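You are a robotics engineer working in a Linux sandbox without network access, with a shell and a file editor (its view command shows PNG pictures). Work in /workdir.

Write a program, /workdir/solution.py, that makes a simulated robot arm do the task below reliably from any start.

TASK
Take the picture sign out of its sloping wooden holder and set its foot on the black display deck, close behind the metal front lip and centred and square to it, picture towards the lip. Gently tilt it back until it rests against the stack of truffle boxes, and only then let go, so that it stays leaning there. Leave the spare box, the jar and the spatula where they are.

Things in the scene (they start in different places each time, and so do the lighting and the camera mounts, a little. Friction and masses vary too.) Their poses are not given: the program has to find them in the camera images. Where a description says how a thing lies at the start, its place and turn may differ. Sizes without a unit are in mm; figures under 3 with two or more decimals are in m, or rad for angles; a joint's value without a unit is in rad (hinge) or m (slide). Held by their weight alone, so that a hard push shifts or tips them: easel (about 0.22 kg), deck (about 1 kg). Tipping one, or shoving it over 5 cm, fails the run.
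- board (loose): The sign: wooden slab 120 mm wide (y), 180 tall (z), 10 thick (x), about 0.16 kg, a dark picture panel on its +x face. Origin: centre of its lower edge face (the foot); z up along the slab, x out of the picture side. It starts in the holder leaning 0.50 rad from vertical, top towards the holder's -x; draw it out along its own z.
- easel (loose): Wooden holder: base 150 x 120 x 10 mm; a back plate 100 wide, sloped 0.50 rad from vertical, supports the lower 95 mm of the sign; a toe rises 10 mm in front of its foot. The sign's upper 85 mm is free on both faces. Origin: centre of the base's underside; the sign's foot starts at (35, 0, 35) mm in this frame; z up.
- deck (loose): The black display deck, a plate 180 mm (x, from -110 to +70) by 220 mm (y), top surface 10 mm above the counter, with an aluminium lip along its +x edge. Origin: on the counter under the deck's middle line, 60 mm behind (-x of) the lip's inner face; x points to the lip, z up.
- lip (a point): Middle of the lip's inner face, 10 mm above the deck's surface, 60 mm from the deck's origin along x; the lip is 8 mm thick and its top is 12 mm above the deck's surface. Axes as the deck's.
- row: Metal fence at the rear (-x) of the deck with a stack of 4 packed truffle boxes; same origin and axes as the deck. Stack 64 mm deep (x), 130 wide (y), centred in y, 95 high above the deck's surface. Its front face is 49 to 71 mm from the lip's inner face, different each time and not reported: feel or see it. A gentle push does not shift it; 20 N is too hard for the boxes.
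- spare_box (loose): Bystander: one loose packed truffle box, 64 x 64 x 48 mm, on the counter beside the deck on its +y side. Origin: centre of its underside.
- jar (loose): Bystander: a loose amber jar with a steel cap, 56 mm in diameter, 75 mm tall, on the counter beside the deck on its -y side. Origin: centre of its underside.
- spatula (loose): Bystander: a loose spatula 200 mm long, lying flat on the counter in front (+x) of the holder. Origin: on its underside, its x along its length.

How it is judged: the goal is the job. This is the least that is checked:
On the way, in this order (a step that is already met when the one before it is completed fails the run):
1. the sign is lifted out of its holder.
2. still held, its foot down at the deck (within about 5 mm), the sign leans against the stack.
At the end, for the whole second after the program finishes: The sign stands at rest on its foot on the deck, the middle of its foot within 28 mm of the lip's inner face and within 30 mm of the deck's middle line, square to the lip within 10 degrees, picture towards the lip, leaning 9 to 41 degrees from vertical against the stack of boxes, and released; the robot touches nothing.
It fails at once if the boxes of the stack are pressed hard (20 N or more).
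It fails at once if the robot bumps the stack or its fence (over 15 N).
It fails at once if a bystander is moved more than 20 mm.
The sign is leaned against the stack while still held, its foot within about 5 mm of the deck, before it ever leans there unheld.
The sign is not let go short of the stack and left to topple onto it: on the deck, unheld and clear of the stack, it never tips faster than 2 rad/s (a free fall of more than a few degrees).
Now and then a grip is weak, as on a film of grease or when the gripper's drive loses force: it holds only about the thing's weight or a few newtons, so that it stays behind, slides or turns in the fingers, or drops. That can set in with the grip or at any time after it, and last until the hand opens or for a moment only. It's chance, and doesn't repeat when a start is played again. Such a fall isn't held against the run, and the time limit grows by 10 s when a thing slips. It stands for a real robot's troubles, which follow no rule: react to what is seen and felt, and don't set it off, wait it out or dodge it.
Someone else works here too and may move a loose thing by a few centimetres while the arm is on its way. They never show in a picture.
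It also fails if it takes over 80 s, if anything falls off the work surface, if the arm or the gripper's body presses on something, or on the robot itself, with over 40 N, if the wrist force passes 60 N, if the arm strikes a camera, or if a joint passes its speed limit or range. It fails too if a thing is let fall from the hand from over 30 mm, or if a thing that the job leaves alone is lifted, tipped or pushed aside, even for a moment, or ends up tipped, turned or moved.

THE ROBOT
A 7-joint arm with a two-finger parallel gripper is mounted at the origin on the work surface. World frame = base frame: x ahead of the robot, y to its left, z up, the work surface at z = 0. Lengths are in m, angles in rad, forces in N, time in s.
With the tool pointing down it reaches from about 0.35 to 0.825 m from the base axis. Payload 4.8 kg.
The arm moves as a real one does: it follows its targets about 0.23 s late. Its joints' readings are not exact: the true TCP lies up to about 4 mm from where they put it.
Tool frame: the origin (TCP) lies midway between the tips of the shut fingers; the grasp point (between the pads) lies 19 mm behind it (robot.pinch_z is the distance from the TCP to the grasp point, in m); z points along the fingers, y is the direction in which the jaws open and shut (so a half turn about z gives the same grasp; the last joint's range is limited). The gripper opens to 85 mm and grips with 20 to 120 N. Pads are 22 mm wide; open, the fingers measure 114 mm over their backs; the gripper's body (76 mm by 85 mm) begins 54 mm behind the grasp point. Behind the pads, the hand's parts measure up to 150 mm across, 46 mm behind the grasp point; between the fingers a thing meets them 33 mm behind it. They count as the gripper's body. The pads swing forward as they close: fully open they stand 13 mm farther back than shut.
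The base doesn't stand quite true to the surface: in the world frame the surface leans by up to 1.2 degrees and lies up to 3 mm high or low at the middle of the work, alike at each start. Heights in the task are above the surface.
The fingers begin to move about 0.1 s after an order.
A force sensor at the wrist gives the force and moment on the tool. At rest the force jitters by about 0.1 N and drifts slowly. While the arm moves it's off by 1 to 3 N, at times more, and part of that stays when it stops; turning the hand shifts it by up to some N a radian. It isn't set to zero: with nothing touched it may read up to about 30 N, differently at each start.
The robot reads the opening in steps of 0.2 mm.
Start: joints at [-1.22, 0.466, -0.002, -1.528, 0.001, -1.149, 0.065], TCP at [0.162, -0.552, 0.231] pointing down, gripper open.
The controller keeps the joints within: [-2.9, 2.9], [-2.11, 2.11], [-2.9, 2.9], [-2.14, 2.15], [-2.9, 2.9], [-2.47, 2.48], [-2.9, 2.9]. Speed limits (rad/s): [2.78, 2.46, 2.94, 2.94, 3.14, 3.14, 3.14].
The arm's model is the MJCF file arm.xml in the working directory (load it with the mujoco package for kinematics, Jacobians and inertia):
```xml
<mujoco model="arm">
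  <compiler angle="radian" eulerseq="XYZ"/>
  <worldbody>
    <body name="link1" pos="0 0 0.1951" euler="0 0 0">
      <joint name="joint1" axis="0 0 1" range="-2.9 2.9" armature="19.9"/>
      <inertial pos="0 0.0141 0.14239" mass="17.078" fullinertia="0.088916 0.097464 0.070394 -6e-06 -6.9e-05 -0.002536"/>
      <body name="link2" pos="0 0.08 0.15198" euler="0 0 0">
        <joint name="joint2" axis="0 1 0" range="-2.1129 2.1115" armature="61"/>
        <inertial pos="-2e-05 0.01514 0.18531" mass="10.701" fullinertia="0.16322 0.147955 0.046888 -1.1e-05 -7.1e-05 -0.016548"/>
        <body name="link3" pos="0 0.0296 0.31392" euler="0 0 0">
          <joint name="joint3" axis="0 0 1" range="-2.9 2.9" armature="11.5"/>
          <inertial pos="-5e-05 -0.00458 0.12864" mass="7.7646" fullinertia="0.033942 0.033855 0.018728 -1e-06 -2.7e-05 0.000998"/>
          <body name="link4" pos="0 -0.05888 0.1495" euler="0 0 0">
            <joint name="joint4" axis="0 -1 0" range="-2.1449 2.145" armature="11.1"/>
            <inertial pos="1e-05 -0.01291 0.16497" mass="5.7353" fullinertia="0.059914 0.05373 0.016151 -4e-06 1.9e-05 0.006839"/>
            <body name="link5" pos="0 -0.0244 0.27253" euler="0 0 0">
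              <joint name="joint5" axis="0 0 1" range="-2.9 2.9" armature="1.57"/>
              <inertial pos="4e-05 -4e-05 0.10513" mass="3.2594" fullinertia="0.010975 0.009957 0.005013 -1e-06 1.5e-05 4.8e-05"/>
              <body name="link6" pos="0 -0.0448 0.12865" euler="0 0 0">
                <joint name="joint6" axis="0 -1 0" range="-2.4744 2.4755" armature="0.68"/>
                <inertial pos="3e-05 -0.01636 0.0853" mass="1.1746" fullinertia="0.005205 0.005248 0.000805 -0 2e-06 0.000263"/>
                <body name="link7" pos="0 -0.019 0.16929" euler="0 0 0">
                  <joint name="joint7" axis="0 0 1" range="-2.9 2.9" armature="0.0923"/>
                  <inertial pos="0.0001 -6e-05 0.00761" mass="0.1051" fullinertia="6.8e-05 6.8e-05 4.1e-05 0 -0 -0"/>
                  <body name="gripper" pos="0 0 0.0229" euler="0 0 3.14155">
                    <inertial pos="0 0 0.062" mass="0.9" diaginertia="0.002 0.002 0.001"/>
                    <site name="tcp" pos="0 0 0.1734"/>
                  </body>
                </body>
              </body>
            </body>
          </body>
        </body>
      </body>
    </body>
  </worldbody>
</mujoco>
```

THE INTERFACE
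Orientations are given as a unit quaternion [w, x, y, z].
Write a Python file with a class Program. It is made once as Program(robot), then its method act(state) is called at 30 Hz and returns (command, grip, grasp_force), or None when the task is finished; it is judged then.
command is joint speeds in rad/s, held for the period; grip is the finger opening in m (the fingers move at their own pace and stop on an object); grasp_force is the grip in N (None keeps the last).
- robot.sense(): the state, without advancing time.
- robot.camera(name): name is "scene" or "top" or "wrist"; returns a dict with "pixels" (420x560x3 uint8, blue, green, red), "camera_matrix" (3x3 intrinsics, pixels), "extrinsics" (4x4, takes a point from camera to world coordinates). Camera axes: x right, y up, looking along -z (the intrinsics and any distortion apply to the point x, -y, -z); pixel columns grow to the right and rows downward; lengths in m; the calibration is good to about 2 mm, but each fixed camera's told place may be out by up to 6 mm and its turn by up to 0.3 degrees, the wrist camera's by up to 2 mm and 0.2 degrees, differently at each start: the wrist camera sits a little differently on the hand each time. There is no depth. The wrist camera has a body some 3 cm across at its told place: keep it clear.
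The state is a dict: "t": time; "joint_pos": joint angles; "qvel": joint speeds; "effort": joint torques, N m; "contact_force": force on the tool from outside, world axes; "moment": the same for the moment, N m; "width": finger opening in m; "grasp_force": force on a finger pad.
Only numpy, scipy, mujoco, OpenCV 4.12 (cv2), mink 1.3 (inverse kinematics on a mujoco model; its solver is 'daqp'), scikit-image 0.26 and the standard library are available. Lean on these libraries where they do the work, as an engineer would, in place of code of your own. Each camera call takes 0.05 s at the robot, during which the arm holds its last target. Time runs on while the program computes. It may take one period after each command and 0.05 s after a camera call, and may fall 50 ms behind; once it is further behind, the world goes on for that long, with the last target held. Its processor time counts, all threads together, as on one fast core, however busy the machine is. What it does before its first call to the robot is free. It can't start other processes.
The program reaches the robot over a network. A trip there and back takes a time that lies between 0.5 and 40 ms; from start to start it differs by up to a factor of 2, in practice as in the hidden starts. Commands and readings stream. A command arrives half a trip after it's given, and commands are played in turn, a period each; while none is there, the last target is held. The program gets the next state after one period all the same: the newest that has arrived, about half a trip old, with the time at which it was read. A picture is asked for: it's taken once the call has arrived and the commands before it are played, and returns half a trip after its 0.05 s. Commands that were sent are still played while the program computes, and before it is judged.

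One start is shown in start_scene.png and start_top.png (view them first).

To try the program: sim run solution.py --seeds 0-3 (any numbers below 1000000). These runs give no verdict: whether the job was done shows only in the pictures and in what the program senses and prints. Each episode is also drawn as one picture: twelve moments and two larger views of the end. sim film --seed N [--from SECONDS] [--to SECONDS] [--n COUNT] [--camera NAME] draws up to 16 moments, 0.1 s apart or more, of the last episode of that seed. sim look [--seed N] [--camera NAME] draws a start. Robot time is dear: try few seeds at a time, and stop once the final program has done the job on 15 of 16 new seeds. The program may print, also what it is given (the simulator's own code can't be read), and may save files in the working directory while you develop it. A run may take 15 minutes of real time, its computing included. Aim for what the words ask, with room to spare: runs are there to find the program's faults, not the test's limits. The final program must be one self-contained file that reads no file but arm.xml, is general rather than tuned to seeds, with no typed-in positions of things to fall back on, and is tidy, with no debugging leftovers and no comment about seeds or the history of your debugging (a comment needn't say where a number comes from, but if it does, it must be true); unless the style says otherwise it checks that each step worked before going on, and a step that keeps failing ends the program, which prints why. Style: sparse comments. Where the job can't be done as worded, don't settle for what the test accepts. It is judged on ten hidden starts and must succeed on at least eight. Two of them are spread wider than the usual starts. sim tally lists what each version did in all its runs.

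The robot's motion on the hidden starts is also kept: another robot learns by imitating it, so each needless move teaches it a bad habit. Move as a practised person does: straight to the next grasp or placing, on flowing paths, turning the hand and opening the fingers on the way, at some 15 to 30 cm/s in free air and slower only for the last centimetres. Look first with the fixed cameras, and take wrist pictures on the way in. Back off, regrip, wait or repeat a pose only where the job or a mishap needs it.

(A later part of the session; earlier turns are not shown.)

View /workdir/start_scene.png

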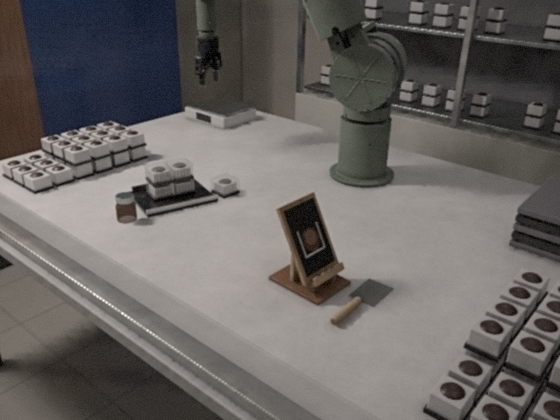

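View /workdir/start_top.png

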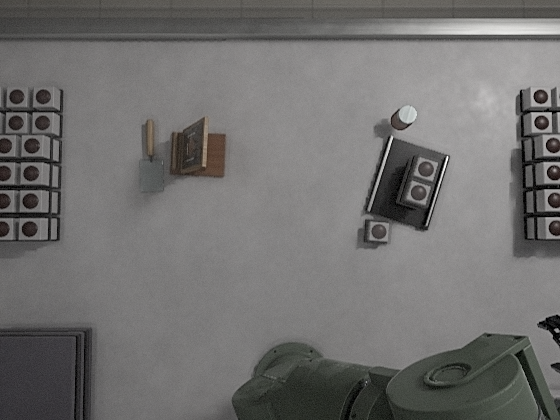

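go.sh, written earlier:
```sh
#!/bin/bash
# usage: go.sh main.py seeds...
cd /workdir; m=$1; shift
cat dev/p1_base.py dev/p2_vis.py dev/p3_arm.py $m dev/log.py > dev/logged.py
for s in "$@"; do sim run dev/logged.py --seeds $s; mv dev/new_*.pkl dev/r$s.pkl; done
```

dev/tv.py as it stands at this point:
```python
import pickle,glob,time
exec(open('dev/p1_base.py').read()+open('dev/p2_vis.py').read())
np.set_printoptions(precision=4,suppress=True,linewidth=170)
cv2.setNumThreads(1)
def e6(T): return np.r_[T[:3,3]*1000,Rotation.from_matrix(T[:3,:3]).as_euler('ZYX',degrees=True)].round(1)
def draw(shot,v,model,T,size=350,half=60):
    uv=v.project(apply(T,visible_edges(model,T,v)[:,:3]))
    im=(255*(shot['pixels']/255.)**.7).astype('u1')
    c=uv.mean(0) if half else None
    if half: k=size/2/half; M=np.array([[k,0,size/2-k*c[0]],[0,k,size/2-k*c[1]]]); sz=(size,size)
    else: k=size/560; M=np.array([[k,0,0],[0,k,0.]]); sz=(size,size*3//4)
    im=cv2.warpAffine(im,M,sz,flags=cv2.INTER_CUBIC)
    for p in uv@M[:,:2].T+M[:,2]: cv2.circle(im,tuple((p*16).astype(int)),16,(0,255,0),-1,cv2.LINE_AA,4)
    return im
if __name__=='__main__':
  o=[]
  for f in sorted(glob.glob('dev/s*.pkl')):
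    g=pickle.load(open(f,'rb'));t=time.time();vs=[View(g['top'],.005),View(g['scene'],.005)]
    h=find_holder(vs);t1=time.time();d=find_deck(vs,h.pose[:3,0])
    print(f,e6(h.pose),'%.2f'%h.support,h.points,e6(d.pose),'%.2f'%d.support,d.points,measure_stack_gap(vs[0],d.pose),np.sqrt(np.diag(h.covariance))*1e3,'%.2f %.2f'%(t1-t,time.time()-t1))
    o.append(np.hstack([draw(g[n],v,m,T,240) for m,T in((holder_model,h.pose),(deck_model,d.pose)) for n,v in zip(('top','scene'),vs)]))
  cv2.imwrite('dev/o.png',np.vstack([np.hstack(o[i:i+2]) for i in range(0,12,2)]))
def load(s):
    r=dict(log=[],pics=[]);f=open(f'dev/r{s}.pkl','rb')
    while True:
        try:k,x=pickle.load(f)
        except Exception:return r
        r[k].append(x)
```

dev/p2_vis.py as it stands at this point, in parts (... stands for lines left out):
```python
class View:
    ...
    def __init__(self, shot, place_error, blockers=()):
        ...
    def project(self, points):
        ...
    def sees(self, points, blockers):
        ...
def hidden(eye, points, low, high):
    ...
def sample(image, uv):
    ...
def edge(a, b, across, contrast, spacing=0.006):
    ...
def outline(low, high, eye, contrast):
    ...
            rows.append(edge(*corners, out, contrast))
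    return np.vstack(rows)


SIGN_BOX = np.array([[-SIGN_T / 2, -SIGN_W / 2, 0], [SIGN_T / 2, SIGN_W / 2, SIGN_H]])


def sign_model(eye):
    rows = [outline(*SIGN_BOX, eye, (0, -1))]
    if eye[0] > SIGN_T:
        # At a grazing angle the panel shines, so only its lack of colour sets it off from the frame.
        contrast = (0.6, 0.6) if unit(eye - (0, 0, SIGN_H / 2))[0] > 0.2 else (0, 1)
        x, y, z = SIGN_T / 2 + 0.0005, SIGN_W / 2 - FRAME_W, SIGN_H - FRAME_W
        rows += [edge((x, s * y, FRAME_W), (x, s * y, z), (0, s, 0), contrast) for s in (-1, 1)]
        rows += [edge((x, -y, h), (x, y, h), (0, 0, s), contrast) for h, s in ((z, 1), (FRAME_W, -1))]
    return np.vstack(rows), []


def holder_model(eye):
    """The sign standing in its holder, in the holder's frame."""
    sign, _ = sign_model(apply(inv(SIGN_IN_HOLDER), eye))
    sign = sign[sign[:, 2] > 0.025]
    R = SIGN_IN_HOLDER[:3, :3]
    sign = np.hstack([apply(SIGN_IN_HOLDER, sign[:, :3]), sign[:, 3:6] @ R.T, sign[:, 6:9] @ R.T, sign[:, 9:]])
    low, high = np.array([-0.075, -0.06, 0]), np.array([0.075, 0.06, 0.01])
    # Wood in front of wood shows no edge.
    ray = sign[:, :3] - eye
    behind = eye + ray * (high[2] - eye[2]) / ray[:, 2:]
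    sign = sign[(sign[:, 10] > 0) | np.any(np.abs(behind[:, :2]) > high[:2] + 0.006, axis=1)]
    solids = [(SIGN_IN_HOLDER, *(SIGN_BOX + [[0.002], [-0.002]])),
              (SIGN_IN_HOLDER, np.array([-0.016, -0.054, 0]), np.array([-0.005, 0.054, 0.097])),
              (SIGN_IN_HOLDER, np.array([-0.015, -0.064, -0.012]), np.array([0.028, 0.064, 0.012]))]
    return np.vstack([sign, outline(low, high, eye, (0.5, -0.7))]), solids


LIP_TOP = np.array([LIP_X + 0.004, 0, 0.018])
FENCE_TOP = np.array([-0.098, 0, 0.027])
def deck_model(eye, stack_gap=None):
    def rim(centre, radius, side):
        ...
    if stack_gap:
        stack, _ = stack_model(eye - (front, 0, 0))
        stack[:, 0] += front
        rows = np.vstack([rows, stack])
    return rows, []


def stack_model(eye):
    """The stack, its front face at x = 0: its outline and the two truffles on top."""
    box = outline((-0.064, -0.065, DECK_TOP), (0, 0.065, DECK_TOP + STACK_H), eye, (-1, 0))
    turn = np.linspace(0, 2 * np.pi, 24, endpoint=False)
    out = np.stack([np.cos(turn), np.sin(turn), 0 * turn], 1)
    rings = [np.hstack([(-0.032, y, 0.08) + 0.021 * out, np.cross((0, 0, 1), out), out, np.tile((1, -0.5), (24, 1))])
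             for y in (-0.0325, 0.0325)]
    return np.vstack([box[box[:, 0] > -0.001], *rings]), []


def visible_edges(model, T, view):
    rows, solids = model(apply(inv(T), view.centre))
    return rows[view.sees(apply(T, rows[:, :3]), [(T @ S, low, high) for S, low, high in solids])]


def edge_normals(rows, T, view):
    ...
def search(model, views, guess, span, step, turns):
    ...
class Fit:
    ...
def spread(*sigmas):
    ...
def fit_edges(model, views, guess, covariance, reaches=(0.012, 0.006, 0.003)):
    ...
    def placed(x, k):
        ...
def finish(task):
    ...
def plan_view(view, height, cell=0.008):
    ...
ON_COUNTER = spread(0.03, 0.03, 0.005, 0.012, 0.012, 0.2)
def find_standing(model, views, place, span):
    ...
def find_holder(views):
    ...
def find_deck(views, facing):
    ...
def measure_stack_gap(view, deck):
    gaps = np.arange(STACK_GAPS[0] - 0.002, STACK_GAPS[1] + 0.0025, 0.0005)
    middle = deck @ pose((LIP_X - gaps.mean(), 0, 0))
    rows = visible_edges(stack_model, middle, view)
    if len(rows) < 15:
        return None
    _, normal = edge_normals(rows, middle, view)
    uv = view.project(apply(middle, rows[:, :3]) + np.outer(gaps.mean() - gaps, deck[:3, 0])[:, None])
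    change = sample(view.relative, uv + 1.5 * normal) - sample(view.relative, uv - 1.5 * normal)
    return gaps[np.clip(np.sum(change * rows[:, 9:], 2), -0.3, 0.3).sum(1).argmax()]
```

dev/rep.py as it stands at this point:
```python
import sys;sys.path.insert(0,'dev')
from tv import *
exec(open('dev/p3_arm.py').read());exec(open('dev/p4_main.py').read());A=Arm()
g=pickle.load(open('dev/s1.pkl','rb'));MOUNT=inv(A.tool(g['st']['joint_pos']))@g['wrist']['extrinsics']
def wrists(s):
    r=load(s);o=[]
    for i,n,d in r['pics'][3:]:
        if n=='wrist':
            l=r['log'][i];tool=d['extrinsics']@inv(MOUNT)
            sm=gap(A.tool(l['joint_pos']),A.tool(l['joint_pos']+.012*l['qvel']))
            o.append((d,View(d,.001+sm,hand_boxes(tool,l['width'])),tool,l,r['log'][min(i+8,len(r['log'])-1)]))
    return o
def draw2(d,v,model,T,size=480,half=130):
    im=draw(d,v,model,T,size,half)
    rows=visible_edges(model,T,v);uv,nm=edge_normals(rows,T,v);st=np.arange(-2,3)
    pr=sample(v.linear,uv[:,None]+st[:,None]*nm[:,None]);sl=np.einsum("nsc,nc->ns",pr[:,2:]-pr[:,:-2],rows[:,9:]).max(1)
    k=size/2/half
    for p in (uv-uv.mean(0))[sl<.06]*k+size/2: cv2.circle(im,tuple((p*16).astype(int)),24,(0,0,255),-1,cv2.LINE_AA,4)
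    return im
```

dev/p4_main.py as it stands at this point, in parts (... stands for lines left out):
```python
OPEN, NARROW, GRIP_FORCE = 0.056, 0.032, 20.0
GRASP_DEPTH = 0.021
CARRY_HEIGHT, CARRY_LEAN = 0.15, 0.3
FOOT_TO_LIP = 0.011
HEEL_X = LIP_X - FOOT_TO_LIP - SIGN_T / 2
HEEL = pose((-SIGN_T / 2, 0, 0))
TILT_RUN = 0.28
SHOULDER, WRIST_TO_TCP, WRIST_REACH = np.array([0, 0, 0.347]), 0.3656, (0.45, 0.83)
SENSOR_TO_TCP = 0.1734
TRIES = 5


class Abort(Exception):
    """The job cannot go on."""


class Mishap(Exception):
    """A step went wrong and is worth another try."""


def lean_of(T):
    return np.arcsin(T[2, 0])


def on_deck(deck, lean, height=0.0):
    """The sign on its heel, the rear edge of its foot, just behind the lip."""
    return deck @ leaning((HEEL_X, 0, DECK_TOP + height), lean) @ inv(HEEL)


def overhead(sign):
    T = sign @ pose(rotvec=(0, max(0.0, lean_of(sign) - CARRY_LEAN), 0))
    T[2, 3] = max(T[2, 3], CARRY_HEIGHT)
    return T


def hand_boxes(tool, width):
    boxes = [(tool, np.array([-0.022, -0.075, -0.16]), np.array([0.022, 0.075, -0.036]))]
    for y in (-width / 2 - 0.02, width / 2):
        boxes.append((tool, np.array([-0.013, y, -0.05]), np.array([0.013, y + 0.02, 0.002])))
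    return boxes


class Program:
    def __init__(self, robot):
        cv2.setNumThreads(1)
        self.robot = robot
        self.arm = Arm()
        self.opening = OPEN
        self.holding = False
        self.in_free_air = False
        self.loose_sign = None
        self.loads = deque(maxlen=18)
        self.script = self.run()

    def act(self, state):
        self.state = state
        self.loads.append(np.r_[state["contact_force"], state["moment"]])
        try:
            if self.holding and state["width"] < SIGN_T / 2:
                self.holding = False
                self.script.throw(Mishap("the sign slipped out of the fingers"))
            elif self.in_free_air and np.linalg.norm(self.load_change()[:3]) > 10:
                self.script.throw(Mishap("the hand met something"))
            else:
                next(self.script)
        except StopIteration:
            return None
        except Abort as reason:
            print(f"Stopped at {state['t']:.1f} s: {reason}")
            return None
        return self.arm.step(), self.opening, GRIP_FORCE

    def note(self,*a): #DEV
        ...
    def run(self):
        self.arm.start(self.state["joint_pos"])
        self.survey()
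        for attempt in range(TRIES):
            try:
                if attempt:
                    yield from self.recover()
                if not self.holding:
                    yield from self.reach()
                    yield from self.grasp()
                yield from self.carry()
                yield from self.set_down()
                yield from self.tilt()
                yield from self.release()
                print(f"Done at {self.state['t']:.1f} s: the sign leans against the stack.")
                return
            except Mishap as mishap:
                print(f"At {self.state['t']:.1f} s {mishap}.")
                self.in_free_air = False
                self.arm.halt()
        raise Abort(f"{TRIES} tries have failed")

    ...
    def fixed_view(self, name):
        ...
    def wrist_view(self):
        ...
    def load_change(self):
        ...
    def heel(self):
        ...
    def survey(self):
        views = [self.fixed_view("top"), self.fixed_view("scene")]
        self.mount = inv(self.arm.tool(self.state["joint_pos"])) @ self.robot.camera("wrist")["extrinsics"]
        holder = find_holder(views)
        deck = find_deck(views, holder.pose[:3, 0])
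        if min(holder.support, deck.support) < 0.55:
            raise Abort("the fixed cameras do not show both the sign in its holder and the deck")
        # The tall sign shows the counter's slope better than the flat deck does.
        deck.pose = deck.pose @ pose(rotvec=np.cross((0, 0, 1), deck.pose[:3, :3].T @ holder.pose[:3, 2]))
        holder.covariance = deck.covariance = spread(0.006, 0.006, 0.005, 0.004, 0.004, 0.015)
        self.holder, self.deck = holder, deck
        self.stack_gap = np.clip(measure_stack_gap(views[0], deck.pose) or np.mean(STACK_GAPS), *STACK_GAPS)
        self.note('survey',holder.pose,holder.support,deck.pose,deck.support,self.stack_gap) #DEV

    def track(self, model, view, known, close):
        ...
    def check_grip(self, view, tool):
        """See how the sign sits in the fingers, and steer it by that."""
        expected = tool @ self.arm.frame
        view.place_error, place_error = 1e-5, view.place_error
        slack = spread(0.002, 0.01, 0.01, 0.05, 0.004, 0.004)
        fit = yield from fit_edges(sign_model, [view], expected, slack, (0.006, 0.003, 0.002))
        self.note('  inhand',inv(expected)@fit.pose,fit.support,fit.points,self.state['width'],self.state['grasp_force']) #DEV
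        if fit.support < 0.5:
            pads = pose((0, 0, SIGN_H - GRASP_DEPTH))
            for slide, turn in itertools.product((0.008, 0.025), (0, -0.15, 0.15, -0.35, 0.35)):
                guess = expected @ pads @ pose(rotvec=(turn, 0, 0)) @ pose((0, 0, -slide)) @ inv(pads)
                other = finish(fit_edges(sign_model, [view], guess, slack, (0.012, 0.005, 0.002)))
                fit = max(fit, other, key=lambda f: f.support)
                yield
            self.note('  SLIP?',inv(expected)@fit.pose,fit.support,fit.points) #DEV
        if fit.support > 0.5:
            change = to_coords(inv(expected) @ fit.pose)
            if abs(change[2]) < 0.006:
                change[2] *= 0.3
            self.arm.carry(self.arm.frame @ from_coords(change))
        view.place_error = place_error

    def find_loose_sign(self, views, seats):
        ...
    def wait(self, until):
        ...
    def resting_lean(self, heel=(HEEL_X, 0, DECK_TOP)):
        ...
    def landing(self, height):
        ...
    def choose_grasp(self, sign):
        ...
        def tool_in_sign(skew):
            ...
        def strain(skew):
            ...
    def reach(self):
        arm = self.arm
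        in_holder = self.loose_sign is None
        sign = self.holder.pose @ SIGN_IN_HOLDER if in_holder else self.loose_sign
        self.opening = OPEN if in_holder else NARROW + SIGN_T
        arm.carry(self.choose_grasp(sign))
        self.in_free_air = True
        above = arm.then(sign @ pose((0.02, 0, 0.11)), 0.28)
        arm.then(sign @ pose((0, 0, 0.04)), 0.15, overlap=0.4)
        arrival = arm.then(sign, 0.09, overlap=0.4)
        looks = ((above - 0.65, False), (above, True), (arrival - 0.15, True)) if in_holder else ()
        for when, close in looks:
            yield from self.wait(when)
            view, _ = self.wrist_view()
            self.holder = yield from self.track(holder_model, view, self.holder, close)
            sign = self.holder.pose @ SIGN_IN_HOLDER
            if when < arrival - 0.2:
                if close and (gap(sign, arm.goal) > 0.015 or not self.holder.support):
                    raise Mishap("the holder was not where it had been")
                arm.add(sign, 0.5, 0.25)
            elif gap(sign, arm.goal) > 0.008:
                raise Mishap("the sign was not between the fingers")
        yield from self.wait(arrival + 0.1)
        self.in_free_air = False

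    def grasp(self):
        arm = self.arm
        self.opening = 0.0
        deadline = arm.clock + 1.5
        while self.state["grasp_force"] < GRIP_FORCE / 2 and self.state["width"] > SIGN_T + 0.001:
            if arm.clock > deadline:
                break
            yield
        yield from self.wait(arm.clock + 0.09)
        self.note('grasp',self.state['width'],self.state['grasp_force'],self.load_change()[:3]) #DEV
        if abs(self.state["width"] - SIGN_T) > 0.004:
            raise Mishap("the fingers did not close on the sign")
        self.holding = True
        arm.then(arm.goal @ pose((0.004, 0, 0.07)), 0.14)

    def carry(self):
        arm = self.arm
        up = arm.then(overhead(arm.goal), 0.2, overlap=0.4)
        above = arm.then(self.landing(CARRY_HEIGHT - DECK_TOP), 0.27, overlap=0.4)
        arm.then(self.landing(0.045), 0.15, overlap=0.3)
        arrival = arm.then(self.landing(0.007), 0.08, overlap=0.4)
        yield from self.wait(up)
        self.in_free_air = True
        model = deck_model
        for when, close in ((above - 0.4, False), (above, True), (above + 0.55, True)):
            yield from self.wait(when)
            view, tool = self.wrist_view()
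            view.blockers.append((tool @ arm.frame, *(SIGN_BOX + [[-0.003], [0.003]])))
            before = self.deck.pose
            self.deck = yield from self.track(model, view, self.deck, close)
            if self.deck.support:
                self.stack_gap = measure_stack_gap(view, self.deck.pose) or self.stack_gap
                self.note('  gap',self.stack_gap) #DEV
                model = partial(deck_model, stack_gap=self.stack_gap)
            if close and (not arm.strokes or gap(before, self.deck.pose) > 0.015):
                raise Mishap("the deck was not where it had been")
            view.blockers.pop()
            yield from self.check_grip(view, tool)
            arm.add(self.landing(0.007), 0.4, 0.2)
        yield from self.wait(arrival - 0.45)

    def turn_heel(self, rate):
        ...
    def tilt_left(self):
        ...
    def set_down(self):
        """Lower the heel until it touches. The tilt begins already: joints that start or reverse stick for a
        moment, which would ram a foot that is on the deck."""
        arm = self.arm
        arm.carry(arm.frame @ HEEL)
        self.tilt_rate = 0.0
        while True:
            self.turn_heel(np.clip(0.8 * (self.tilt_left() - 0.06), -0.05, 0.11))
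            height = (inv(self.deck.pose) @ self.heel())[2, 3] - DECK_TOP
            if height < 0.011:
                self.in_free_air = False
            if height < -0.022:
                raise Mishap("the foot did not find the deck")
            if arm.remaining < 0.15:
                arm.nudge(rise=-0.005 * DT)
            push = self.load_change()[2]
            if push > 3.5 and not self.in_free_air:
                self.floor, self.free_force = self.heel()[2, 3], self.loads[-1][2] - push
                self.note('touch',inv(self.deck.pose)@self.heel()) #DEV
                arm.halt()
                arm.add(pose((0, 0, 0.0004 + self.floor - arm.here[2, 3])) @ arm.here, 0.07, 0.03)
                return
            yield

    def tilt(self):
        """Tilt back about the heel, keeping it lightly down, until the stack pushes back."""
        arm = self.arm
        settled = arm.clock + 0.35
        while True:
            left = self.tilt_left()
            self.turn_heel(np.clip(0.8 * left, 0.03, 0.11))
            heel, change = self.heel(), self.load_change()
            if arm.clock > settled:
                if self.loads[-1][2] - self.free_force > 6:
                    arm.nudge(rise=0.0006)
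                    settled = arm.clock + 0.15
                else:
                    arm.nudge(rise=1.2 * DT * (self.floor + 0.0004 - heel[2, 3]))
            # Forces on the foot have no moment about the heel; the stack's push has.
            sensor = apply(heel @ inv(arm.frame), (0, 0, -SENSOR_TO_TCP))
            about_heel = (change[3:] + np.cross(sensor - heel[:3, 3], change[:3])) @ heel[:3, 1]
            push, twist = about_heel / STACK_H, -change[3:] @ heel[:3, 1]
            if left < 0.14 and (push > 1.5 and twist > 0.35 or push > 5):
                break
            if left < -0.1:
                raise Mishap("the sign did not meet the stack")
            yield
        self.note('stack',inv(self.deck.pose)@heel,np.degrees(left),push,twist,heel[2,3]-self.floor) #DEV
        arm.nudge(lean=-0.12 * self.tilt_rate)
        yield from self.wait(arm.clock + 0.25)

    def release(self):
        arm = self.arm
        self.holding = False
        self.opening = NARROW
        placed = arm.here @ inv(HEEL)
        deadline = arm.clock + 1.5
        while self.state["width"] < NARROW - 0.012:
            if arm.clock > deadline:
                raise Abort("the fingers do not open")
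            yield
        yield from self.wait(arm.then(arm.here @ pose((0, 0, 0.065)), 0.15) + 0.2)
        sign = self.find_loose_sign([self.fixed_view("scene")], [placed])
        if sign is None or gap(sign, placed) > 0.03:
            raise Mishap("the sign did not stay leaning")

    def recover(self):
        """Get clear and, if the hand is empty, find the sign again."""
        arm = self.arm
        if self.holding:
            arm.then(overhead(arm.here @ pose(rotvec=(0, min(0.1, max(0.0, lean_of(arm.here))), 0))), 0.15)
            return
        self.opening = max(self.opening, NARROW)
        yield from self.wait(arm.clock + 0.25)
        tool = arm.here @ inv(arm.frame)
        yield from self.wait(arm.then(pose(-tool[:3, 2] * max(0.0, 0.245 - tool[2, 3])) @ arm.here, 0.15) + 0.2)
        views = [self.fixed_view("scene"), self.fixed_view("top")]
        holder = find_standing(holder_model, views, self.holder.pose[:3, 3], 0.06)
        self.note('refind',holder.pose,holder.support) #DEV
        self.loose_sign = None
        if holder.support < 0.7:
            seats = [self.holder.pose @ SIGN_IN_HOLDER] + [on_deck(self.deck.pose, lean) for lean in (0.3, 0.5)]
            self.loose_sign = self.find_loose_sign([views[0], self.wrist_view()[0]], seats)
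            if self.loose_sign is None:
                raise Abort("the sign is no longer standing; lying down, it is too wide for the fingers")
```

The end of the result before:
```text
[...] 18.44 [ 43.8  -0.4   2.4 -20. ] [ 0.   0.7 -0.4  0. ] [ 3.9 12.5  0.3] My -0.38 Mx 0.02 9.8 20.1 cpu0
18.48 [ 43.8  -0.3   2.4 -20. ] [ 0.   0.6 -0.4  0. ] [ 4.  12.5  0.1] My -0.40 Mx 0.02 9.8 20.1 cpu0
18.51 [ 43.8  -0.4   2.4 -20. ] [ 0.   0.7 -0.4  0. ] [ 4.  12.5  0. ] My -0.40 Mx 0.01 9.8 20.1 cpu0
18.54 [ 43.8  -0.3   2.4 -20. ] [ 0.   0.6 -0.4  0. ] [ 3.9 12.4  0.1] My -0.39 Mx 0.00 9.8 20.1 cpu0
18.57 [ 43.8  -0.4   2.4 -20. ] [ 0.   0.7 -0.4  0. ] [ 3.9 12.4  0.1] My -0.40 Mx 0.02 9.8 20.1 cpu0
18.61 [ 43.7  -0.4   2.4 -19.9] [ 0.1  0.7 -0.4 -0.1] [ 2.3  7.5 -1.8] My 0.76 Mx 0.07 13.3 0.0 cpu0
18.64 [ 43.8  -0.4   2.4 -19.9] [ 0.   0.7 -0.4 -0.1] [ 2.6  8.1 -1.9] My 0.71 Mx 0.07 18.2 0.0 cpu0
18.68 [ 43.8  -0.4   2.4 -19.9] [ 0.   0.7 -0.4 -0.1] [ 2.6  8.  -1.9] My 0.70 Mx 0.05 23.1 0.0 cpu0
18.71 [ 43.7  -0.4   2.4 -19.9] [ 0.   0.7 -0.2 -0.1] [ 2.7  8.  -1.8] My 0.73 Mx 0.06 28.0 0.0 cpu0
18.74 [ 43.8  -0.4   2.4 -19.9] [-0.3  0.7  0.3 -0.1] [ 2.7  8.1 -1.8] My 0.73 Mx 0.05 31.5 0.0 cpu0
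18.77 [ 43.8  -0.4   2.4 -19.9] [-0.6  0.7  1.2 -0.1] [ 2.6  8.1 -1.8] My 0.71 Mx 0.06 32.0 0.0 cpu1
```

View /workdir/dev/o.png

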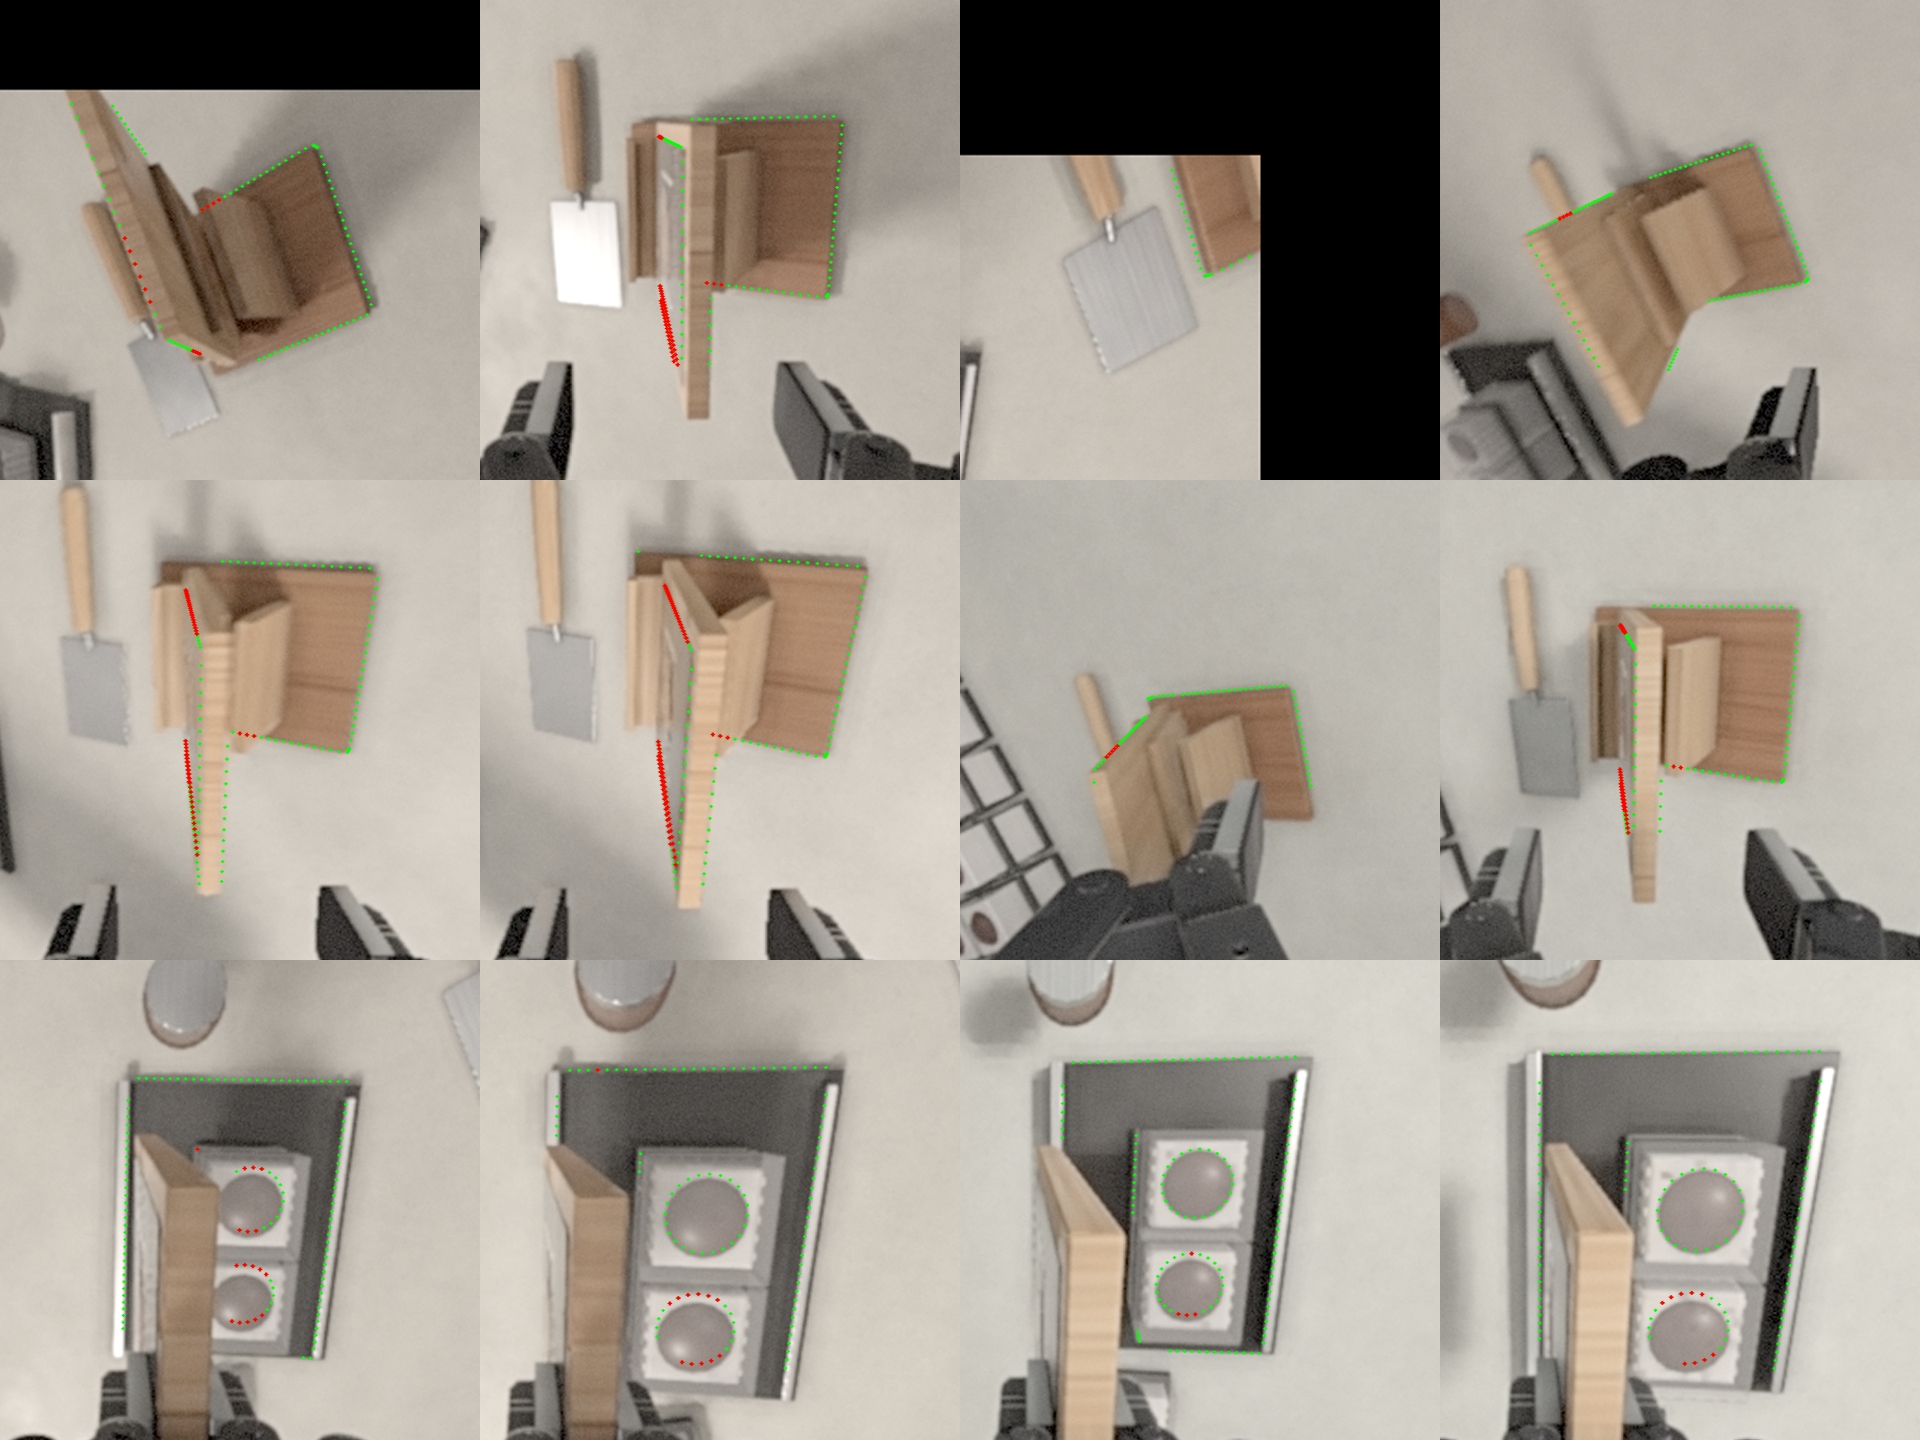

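```bash
cd /workdir; python - <<'E'
p='dev/p2_vis.py';s=open(p).read()
a=s.index("def sign_model");b=s.index("def holder_model")
s=s[:a]+'''def sign_model(eye):
    rim = outline(*SIGN_BOX, eye, (0, -1))
    if eye[0] < SIGN_T:
        return rim, []
    x, y, z = SIGN_T / 2 + 0.0005, SIGN_W / 2 - FRAME_W, SIGN_H - FRAME_W
    if unit(eye - (0, 0, SIGN_H / 2))[0] < 0.25:
        # At a grazing angle the panel shines and the frame thins to nothing, but for its top bar.
        return np.vstack([rim[rim[:, 0] < SIGN_T / 2 - 1e-6], edge((x, -y, z), (x, y, z), (0, 0, 1), (0, 1))]), []
    panel = [edge((x, s * y, FRAME_W), (x, s * y, z), (0, s, 0), (0.6, 0.6)) for s in (-1, 1)]
    panel += [edge((x, -y, h), (x, y, h), (0, 0, s), (0.6, 0.6)) for h, s in ((z, 1), (FRAME_W, -1))]
    return np.vstack([rim, *panel]), []


'''+s[b:]
s=s.replace("np.array([-0.016, -0.054, 0]), np.array([-0.005, 0.054, 0.097])","np.array([-0.03, -0.056, 0]), np.array([-0.005, 0.056, 0.1])")
s=s.replace("(-0.032, y, 0.08) + 0.021 * out","(-0.032, y, RZ) + RR * out").replace("for y in (-0.0325, 0.0325)","for y in (-RY, RY)").replace("def stack_model","RZ, RR, RY = 0.08, 0.021, 0.0325\n\n\ndef stack_model")
open(p,'w').write(s)
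p='dev/p4_main.py';s=open(p).read()
a=s.index("def hand_boxes");b=s.index("class Program")
s=s[:a]+'''def hand_boxes(tool, width):
    """Body, pads and finger links, as they hide things from the wrist camera."""
    boxes = [np.array([[-0.04, -0.045, -0.13], [0.04, 0.045, -0.07]])]
    for part in ([[-0.013, width / 2, -0.05], [0.013, width / 2 + 0.02, 0.002]],
                 [[-0.022, min(0.012, width / 2), -0.08], [0.022, 0.075, -0.04]]):
        boxes += [np.sort(np.array(part) * (1, side, 1), axis=0) for side in (-1, 1)]
    return [(tool, *box) for box in boxes]


'''+s[b:]
open(p,'w').write(s)
E
cat > dev/t10.py <<'E'
from rep import *
import tv
for s in (0,2,11,12,3):
    W=wrists(s);r=load(s);known=r['log'][0]['holder'];C=spread(.006,.006,.005,.004,.004,.015)
    for d,v,tool,l,l2 in W[:3]:
        f=finish(fit_edges(holder_model,[v],known,C));known,C=f.pose,f.covariance
        g=[finish(fit_edges(holder_model,[v],known@pose(sh),C)).support for sh in((.02,0,0),(0,.02,0),(0,-.02,0),(-.02,0,0))]
        print(s,e6(f.pose),round(f.support,2),f.points,np.round(g,2))
Vs=[]
for s,ks in((0,(-3,-2,-1)),(12,(-3,-2,-1)),(3,(3,4))):
    W=wrists(s);known=W[ks[0]][3]['deck'];C=spread(.006,.006,.005,.004,.004,.015)
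    for k in ks:
        d,v,tool,l,l2=W[k];v.blockers.append((tool@l['frame'],*(SIGN_BOX+[[-.003],[.003]])))
        f=finish(fit_edges(deck_model,[v],known,C));known,C=f.pose,f.covariance
        print(s,e6(f.pose),round(f.support,2),f.points,measure_stack_gap(v,f.pose));Vs.append((v,f.pose))
res=[]
for z in np.arange(.07,.101,.003):
  for rr in (.019,.02,.021,.022):
    for ry in(.031,.032,.033,.034):
      tv.RZ,tv.RR,tv.RY=z,rr,ry;tot=0
      for v,D in Vs:
        gaps=np.arange(.045,.075,.0005);M=D@pose((0,0,0));rows=visible_edges(stack_model,D@pose((LIP_X-measure_stack_gap(v,D),0,0)),v);rows=rows[rows[:,10]<0]
        if len(rows)<10: continue
        _,n=edge_normals(rows,M,v);uv=v.project(apply(M,rows[:,:3])+np.outer(LIP_X-gaps,D[:3,0])[:,None])
        tot+=(sample(v.linear,uv+.7*n)-sample(v.linear,uv-.7*n))[...,0].mean(1).max()
      res.append((tot,z,rr,ry))
print(np.array(sorted(res)[-6:]))
E
cd dev; ln -sfn . dev; cd ..; PYTHONPATH=dev python dev/t10.py
```

```text
Traceback (most recent call last):
  File "/workdir/dev/t10.py", line 1, in <module>
    from rep import *
  File "/workdir/dev/rep.py", line 2, in <module>
    from tv import *
  File "/workdir/dev/tv.py", line 2, in <module>
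    exec(open('dev/p1_base.py').read()+open('dev/p2_vis.py').read())
    ~~~~^^^^^^^^^^^^^^^^^^^^^^^^^^^^^^^^^^^^^^^^^^^^^^^^^^^^^^^^^^^^
  File "<string>", line 7, in <module>
ModuleNotFoundError: No module named 'cv2'
```

```bash
cd /workdir; rm dev/dev; python dev/t10.py
```

```text
0 [701.6 -59.8   2.8  95.4   0.3  -0.5] 0.89 89 [0.42 0.71 0.72 0.89]
0 [700.8 -60.4   3.2  95.4   0.3  -0.5] 1.0 74 [0.35 0.97 0.51 0.84]
0 [699.9 -61.    2.9  95.4   0.4  -0.5] 0.96 67 [0.41 0.53 0.47 0.33]
2 [ 548.  -144.8   -0.9   68.     0.1   -0.4] 1.0 128 [1.   1.   0.97 1.  ]
2 [ 546.3 -145.7   -0.2   68.     0.1   -0.4] 1.0 72 [0.42 1.   0.51 0.83]
2 [ 544.9 -146.8    0.4   68.     0.2   -0.4] 0.99 69 [0.39 0.54 0.49 0.33]
11 [425.3 -99.3   0.3  71.4  -0.1  -0.6] 0.91 96 [0.9  0.96 0.87 0.91]
11 [425.1 -99.1   0.2  71.2  -0.1  -0.6] 0.98 81 [0.86 0.92 0.95 0.31]
11 [ 424.3 -101.4    0.    71.2    0.1   -0.6] 0.98 85 [0.31 0.46 0.57 0.34]
12 [540.3 356.7   0.8  70.4  -0.6  -0.5] 0.88 61 [0.88 0.93 0.87 0.87]
12 [539.8 356.8   0.8  70.4  -0.4  -0.5] 1.0 73 [0.43 1.   0.56 0.37]
12 [539.6 356.7   0.8  70.4  -0.3  -0.5] 1.0 71 [0.48 0.52 0.53 0.34]
3 [473.9 260.3   2.2  72.1   0.2  -0.4] 0.82 56 [0.82 0.26 0.65 0.84]
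3 [473.  261.4   0.3  72.2   0.2  -0.4] 1.0 74 [0.4  0.47 0.54 0.88]
3 [473.1 261.5  -0.5  72.2   0.3  -0.4] 0.96 51 [0.44 0.51 0.41 0.31]
0 [592.1 307.8   4.7  66.5   0.1  -0.5] 0.97 70 0.06000000000000001
0 [588.7 308.7   4.   66.5   0.1  -0.5] 1.0 64 0.054000000000000006
0 [587.9 308.8   4.1  66.5   0.1  -0.5] 0.95 35 0.052500000000000005
12 [ 450.7 -174.5    0.7   73.1   -0.5   -0.6] 1.0 92 0.054000000000000006
12 [ 450.2 -174.2    1.3   73.2   -0.5   -0.6] 1.0 52 0.053500000000000006
12 [ 450.3 -174.2    2.    73.2   -0.5   -0.7] 1.0 38 0.054000000000000006
3 [ 531.7 -257.2    1.2   89.2    0.4   -0.2] 0.99 69 0.06900000000000002
3 [ 531.  -254.8    3.    89.2    0.4   -0.3] 0.95 38 0.07000000000000002
[[1.1197 0.1    0.02   0.031 ]
 [1.1302 0.1    0.021  0.032 ]
 [1.1488 0.097  0.02   0.033 ]
 [1.1644 0.097  0.02   0.032 ]
 [1.1704 0.1    0.02   0.033 ]
 [1.2268 0.1    0.02   0.032 ]]
```

```bash
cd /workdir; python - <<'E'
p='dev/p2_vis.py';s=open(p).read()
a=s.index("RZ, RR");b=s.index("def visible_edges")
s=s[:a]+'''def stack_model(eye):
    """The stack's front face, at x = 0, and the front and rear of the two truffles on top."""
    box = outline((-0.064, -0.065, DECK_TOP), (0, 0.065, DECK_TOP + STACK_H), eye, (-1, 0))
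    turn = np.r_[np.linspace(-0.6, 0.6, 7), np.linspace(-0.6, 0.6, 7) + np.pi]
    out = np.stack([np.cos(turn), np.sin(turn), 0 * turn], 1)
    arcs = [np.hstack([(-0.032, y, 0.095) + 0.02 * out, np.cross((0, 0, 1), out), out, np.tile((1, -0.5), (14, 1))])
            for y in (-0.0325, 0.0325)]
    return np.vstack([box[(box[:, 0] > -0.001) & (box[:, 4] != 0)], *arcs]), []


'''+s[b:]
s=s.replace("if len(rows) < 15:\n        return None","if len(rows) < 25:\n        return None")
open(p,'w').write(s)

p='dev/p4_main.py';s=open(p).read()
s=s.replace('''    """A step went wrong and is worth another try."""
''','''    """A step went wrong and is worth another try."""


class SignLost(Mishap):
    """The sign has to be found again."""
''')
for m in ('"the sign slipped out','"the fingers did not close','"the sign did not stay'):
    s=s.replace('Mishap('+m,'SignLost('+m)
s=s.replace('''        for attempt in range(TRIES):
            try:
                if attempt:
                    yield from self.recover()
''','''        trouble = None
        for _ in range(TRIES):
            try:
                if trouble:
                    yield from self.recover(trouble)
''').replace('''                self.in_free_air = False
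                self.arm.halt()
''','''                trouble, self.in_free_air = mishap, False
                self.arm.halt()
''')
s=s.replace("spread(0.006, 0.006, 0.005, 0.004, 0.004, 0.015)","SURVEYED").replace("TRIES = 5\n","TRIES = 6\nSURVEYED = spread(0.006, 0.006, 0.005, 0.006, 0.006, 0.015)\n")
s=s.replace('''                if close and (gap(sign, arm.goal) > 0.015 or not self.holder.support):
                    raise Mishap("the holder was not where it had been")
''','''                if close and not self.holder.support:
                    raise SignLost("the wrist camera did not find the sign")
                if close and (gap(sign, arm.goal) > 0.015 or not arm.strokes):
                    raise Mishap("the holder was not where it had been")
''').replace('''            elif gap(sign, arm.goal) > 0.008:
                raise Mishap(''','''            elif gap(sign, arm.goal) > 0.008 or not self.holder.support:
                raise SignLost(''')
s=s.replace("        arm.carry(self.choose_grasp(sign))\n","        self.held = self.choose_grasp(sign)\n        arm.carry(self.held)\n")
s=s.replace("            self.arm.carry(self.arm.frame @ from_coords(change))","            self.held = self.held @ from_coords(change)\n            self.arm.carry(self.held)")
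s=s.replace("arm.carry(arm.frame @ HEEL)","arm.carry(self.held @ HEEL)")
s=s.replace("self.landing(0.007)","self.landing(0.006)").replace("-0.005 * DT","-0.0055 * DT")
s=s.replace('''            push = self.load_change()[2]
            if push > 3.5 and not self.in_free_air:
                self.floor, self.free_force = self.heel()[2, 3], self.loads[-1][2] - push
''','''            if self.load_change()[2] > 3.5 and not self.in_free_air:
                self.floor, self.free_load = self.heel()[2, 3], np.median(list(self.loads)[:8], axis=0)
''')
a=s.index("    def tilt(self)");b=s.index("    def release")
s=s[:a]+'''    def feel_contacts(self):
        """The foot's load along the sign and the stack's push across it."""
        heel = self.heel()
        change = self.loads[-1] - self.free_load
        foot, across = change[:3] @ heel[:3, 2], -change[3:] @ heel[:3, 1]
        if foot < 1.5 and across < 0.15:
            self.free_load = self.free_load + 0.08 * change
        sensor = apply(heel @ inv(self.arm.frame), (0, 0, -SENSOR_TO_TCP)) - heel[:3, 3]
        # The moment at the sensor is the quieter measure, but a loaded foot's friction adds to it.
        # The moment about the heel is free of that, but carries the force's noise.
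        by_sensor = (across - 0.4 * max(0.0, foot - 1)) / (np.linalg.norm(sensor) - STACK_H)
        by_heel = (np.cross(sensor, change[:3]) @ heel[:3, 1] - across) / STACK_H
        return foot, max(by_sensor, by_heel - 3.5)

    def tilt(self):
        """Tilt back about the heel, keeping it lightly down, until the stack pushes back."""
        arm = self.arm
        settled = arm.clock + 0.35
        while True:
            left = self.tilt_left()
            self.turn_heel(np.clip(0.8 * left, 0.03, 0.11))
            foot, push = self.feel_contacts()
            if arm.clock > settled:
                if foot > 6:
                    arm.nudge(rise=0.0006)
                    settled = arm.clock + 0.15
                else:
                    arm.nudge(rise=1.2 * DT * (self.floor + 0.0004 - self.heel()[2, 3]))
            if left < 0.14 and push > 1.5:
                self.note('stack',inv(self.deck.pose)@self.heel(),np.degrees(left),foot,push,self.heel()[2,3]-self.floor) #DEV
                arm.nudge(lean=-0.2 * max(0.0, self.tilt_rate - 0.03))
                self.tilt_rate = 0.0
                yield from self.wait(arm.clock + 0.2)
                foot, push = self.feel_contacts()
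                self.note(' confirm',foot,push,self.heel()[2,3]-self.floor) #DEV
                if push > 0.8:
                    return
            if left < -0.1:
                raise Mishap("the sign did not meet the stack")
            yield

'''+s[b:]
a=s.index("    def recover")
s=s[:a]+'''    def recover(self, trouble):
        """Draw an empty hand clear and, if need be, find the sign again."""
        arm = self.arm
        if self.holding:
            arm.carry(self.held)
            return
        if self.opening < NARROW:
            self.opening = NARROW
            yield from self.wait(arm.clock + 0.25)
        tool = arm.here @ inv(arm.frame)
        if tool[2, 3] < 0.215:
            arm.then(pose(-tool[:3, 2] * (0.245 - tool[2, 3])) @ arm.here, 0.15)
        yield from self.wait(arm.clock + arm.remaining)
        if not isinstance(trouble, SignLost):
            return
        yield from self.wait(arm.clock + 0.3)
        scene = self.fixed_view("scene")
        holder = find_standing(holder_model, [scene], self.holder.pose[:3, 3], 0.06)
        self.note('refind',holder.pose,holder.support) #DEV
        self.loose_sign = None
        if holder.support > 0.85:
            self.holder = Fit(holder.pose, holder.support, holder.points, 2 * SURVEYED)
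            return
        seats = [self.holder.pose @ SIGN_IN_HOLDER] + [on_deck(self.deck.pose, lean) for lean in (0.3, 0.5)]
        self.loose_sign = self.find_loose_sign([scene, self.wrist_view()[0]], seats)
        if self.loose_sign is None:
            raise Abort("the sign is no longer standing; lying down, it is too wide for the fingers")
'''
open(p,'w').write(s)
E
sed -i '/^res=\[\]/,$d; s/for s in (0,2,11,12,3)/for s in ()/' dev/t10.py; python dev/t10.py; OMP_NUM_THREADS=1 python dev/tv.py | awk '{print $1,$(NF-8),$(NF-9)}'; dev/go.sh dev/p4_main.py 2 11 7 8
```

```text
0 [592.1 307.8   4.7  66.5   0.1  -0.5] 0.97 70 None
0 [588.7 308.7   4.   66.5   0.1  -0.5] 1.0 64 None
0 [587.9 308.8   4.1  66.5   0.1  -0.5] 0.95 35 0.051500000000000004
12 [ 450.7 -174.5    0.7   73.1   -0.5   -0.6] 1.0 92 0.052500000000000005
12 [ 450.2 -174.2    1.3   73.2   -0.5   -0.6] 1.0 52 0.051000000000000004
12 [ 450.3 -174.2    2.    73.2   -0.5   -0.7] 1.0 38 0.051500000000000004
3 [ 531.7 -257.2    1.2   89.2    0.4   -0.2] 0.99 69 0.06850000000000002
3 [ 531.  -254.8    3.    89.2    0.4   -0.3] 0.95 38 0.06800000000000002
dev/s0.pkl 0.0495 265
dev/s1.pkl 0.06600000000000002 168
dev/s10.pkl 0.051500000000000004 257
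dev/s11.pkl 0.05650000000000001 257
dev/s12.pkl 0.0505 234
dev/s2.pkl 0.05750000000000001 269
dev/s3.pkl 0.06800000000000002 167
dev/s4.pkl 0.05650000000000001 269
dev/s6.pkl 0.06900000000000002 267
dev/s7.pkl 0.06150000000000001 264
dev/s8.pkl 0.05900000000000001 274
dev/s9.pkl [3.6044 0.06200000000000001
seed 2: ran (16.87 s, 0.1 s of it while the program computed)
  peaks (forces smoothed over 0.04 s; joint_speed as a share of its limit): {'wrist_N': 36.52, 'joint_speed': 0.24}
  printed:
    0.00 survey [550.0, -147.1, -1.9, 67.8, 0.1, -0.4] 1.0 [489.2, 207.9, -1.2, 69.5, 0.1, -0.4] 0.9404 0.057
    0.00 skew 0.0 0.0
    2.17   track [548.0, -144.8, -1.0, 68.0, 0.2, -0.4] 1.0 128
    2.88   track [546.3, -145.8, -0.3, 68.0, 0.2, -0.4] 1.0 72
    3.70   track [545.4, -146.6, -0.1, 68.0, 0.1, -0.4] 0.9348 43
    4.40 grasp 0.0096 26.8563 [-0.4656, -1.5943, 2.6127]
    6.95   track [483.7, 207.4, 1.0, 69.3, 0.1, -0.4] 1.0 104
    6.95   gap 0.057
    7.05   inhand [-0.2, -0.3, -5.7, -0.0, -0.0, -1.0] 0.9565 44 0.0096 23.5346
    7.40   track [481.6, 206.7, 1.0, 69.3, -0.1, -0.3] 1.0 87
    7.40   gap 0.058
    7.50   inhand [0.2, -0.5, -4.2, 0.0, -0.0, -0.2] 1.0 45 0.0096 23.5377
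    7.99   track [481.2, 206.5, 1.4, 69.3, 0.2, -0.2] 0.9895 94
    7.99   gap 0.058
    8.09   inhand [-0.0, 0.0, -2.2, -0.0, 0.0, 0.1] 1.0 45 0.0096 23.52
    11.26 touch [45.8, -1.3, 4.4, 0.1, -18.4, -0.2]
    14.06 stack [45.1, -1.0, 5.6, 0.0, -23.6, -0.2] -1.3423 0.2529 1.9127 0.0011
    14.26  confirm 1.4493 6.4648 0.0011
    15.53   loose [487.7, 247.3, -3.5, 66.5, -25.3, 1.3] 0.9798 194
    Done at 15.5 s: the sign leans against the stack.
seed 2 drawn, picture: /workdir/pics/film_24_2.png
1 run
seed 11: ran (17.42 s, 0.12 s of it while the program computed)
  peaks (forces smoothed over 0.04 s; joint_speed as a share of its limit): {'wrist_N': 26.45, 'joint_speed': 0.23}
  printed:
    0.00 survey [423.5, -107.4, -0.0, 71.1, -0.2, -0.5] 1.0 [383.3, 311.0, -0.6, 67.1, -0.2, -0.5] 0.8979 0.0555
    0.00 skew 0.3 0.003
    2.15   track [425.3, -99.2, 0.4, 71.2, -0.1, -0.6] 0.9115 103
    2.83   track [425.0, -98.9, 0.5, 71.4, -0.1, -0.7] 0.9375 90
    3.68   track [424.5, -100.9, 0.1, 71.3, -0.0, -0.7] 0.9452 69
    4.35 grasp 0.0096 23.6251 [0.122, -0.3352, -1.5855]
    7.11   track [384.4, 315.5, -0.2, 67.1, -0.2, -0.4] 0.9832 117
    7.11   gap 0.055
    7.21   inhand [-1.1, 2.4, -7.7, 0.0, -0.1, -1.0] 1.0 43 0.0096 23.6391
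    7.56   track [386.1, 315.2, -0.1, 67.1, -0.5, -0.5] 0.8062 104
    7.56   gap 0.0565
    7.66   inhand [-0.4, -0.6, -3.9, 0.0, -0.1, -0.9] 0.9302 40 0.0096 23.6272
    8.14   track [385.3, 315.2, -0.0, 67.1, -0.3, -0.5] 0.8889 56
    8.14   gap 0.057
    8.24   inhand [-0.2, 0.0, -2.2, -0.0, 0.0, 0.1] 0.9767 42 0.0096 23.614
    11.94 touch [44.5, -0.4, -0.6, -0.1, -17.8, -0.0]
    14.61 stack [44.5, -0.6, 0.5, -0.1, -22.3, -0.0] -1.368 0.3343 1.6079 0.0011
    14.81  confirm 1.6563 5.1854 0.001
    16.07   loose [382.9, 341.7, -6.6, 63.2, -25.6, 1.8] 0.9545 189
    Done at 16.1 s: the sign leans against the stack.
seed 11 drawn, picture: /workdir/pics/film_25_11.png
1 run
seed 7: ran (17.58 s, 0.11 s of it while the program computed)
  peaks (forces smoothed over 0.04 s; joint_speed as a share of its limit): {'wrist_N': 11.11, 'joint_speed': 0.2}
  printed:
    0.00 survey [543.9, 359.7, -2.3, 98.1, 0.2, -0.1] 0.9907 [511.6, -184.4, -0.1, 75.2, 0.1, -0.2] 0.9184 0.0605
    0.00 skew 0.0 0.0
    3.71   track [545.0, 363.0, -0.8, 98.8, 0.2, -0.2] 0.9286 104
    4.39   track [545.3, 362.8, -0.6, 98.8, 0.2, -0.2] 0.9733 73
    5.24   track [545.8, 362.3, -0.4, 98.9, 0.2, -0.2] 0.9583 46
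    5.91 grasp 0.0096 27.5084 [-0.0293, -1.2773, 2.0726]
    8.86   track [512.4, -182.0, 1.4, 74.9, 0.2, -0.2] 1.0 91
    8.86   gap 0.0605
    8.96   inhand [1.0, 0.4, -4.7, 0.0, -0.0, -0.1] 1.0 46 0.0096 26.9565
    9.31   track [512.8, -181.0, 1.9, 75.0, 0.1, -0.3] 1.0 131
    9.31   gap 0.0595
    9.41   inhand [-0.2, -0.9, -0.5, -0.0, 0.2, 0.1] 0.8913 41 0.0096 26.9598
    9.90   track [512.9, -180.8, 2.5, 75.0, -0.2, -0.4] 0.9892 92
    9.90   gap 0.06
    10.00   inhand [0.2, -1.1, 0.8, 0.0, 0.0, -0.4] 1.0 46 0.0096 26.9736
    12.13 touch [44.6, -0.8, 8.0, 0.0, -17.8, -0.1]
    14.77 stack [44.0, -0.7, 8.4, -0.1, -24.2, -0.1] -0.2121 1.5885 1.773 0.0005
    14.97  confirm 1.7195 6.1971 0.0004
    16.23   loose [509.6, -140.5, 7.8, 69.8, -30.0, 1.9] 0.9899 196
    Done at 16.2 s: the sign leans against the stack.
seed 7 drawn, picture: /workdir/pics/film_26_7.png
1 run
seed 8: ran (17.16 s, 0.12 s of it while the program computed)
  peaks (forces smoothed over 0.04 s; joint_speed as a share of its limit): {'wrist_N': 10.98, 'joint_speed': 0.25}
  printed:
    0.00 survey [566.5, -259.8, 0.2, 80.5, 0.2, -0.6] 0.9514 [506.4, 292.1, -2.1, 97.3, 0.3, -0.5] 0.9784 0.059
    0.00 skew 0.0 0.0
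    1.98   track [567.2, -253.3, 1.1, 81.1, 0.2, -0.2] 0.9478 109
    2.67   track [566.6, -253.1, 2.7, 81.0, 0.1, -0.2] 0.7468 59
    3.52   track [568.2, -253.8, 3.4, 81.1, 0.1, -0.2] 0.7708 37
    4.18 grasp 0.0096 25.8145 [-0.213, -0.0236, -1.1774]
    7.44   track [502.8, 295.8, 0.4, 97.4, 0.3, -0.6] 1.0 105
    7.44   gap 0.059
    7.54   inhand [0.4, 2.1, -8.2, 0.0, -0.0, -0.5] 0.8043 37 0.0096 25.8092
    7.89   track [501.5, 295.9, 1.0, 97.6, -0.1, -0.6] 0.9574 180
    7.89   gap 0.059
    7.99   inhand [0.4, -1.4, 0.8, 0.0, -0.2, -0.4] 0.8444 38 0.0096 25.7879
    8.51   track [501.2, 295.7, 1.1, 97.6, -0.3, -0.6] 1.0 94
    8.51   gap 0.0595
    8.61   inhand [0.1, 0.3, 2.6, -0.0, -0.0, 0.1] 0.9111 41 0.0096 25.775
    11.94 touch [44.2, -0.5, 1.5, -0.1, -19.0, -0.1]
    14.34 stack [44.0, -0.8, 1.9, -0.2, -23.1, -0.1] -0.7817 2.3776 2.1536 0.0004
    14.54  confirm 2.8418 3.7231 0.0004
    15.81   loose [484.6, 336.4, -1.1, 96.4, -26.4, 0.7] 0.8485 168
    Done at 15.8 s: the sign leans against the stack.
seed 8 drawn, picture: /workdir/pics/film_27_8.png
1 run
```

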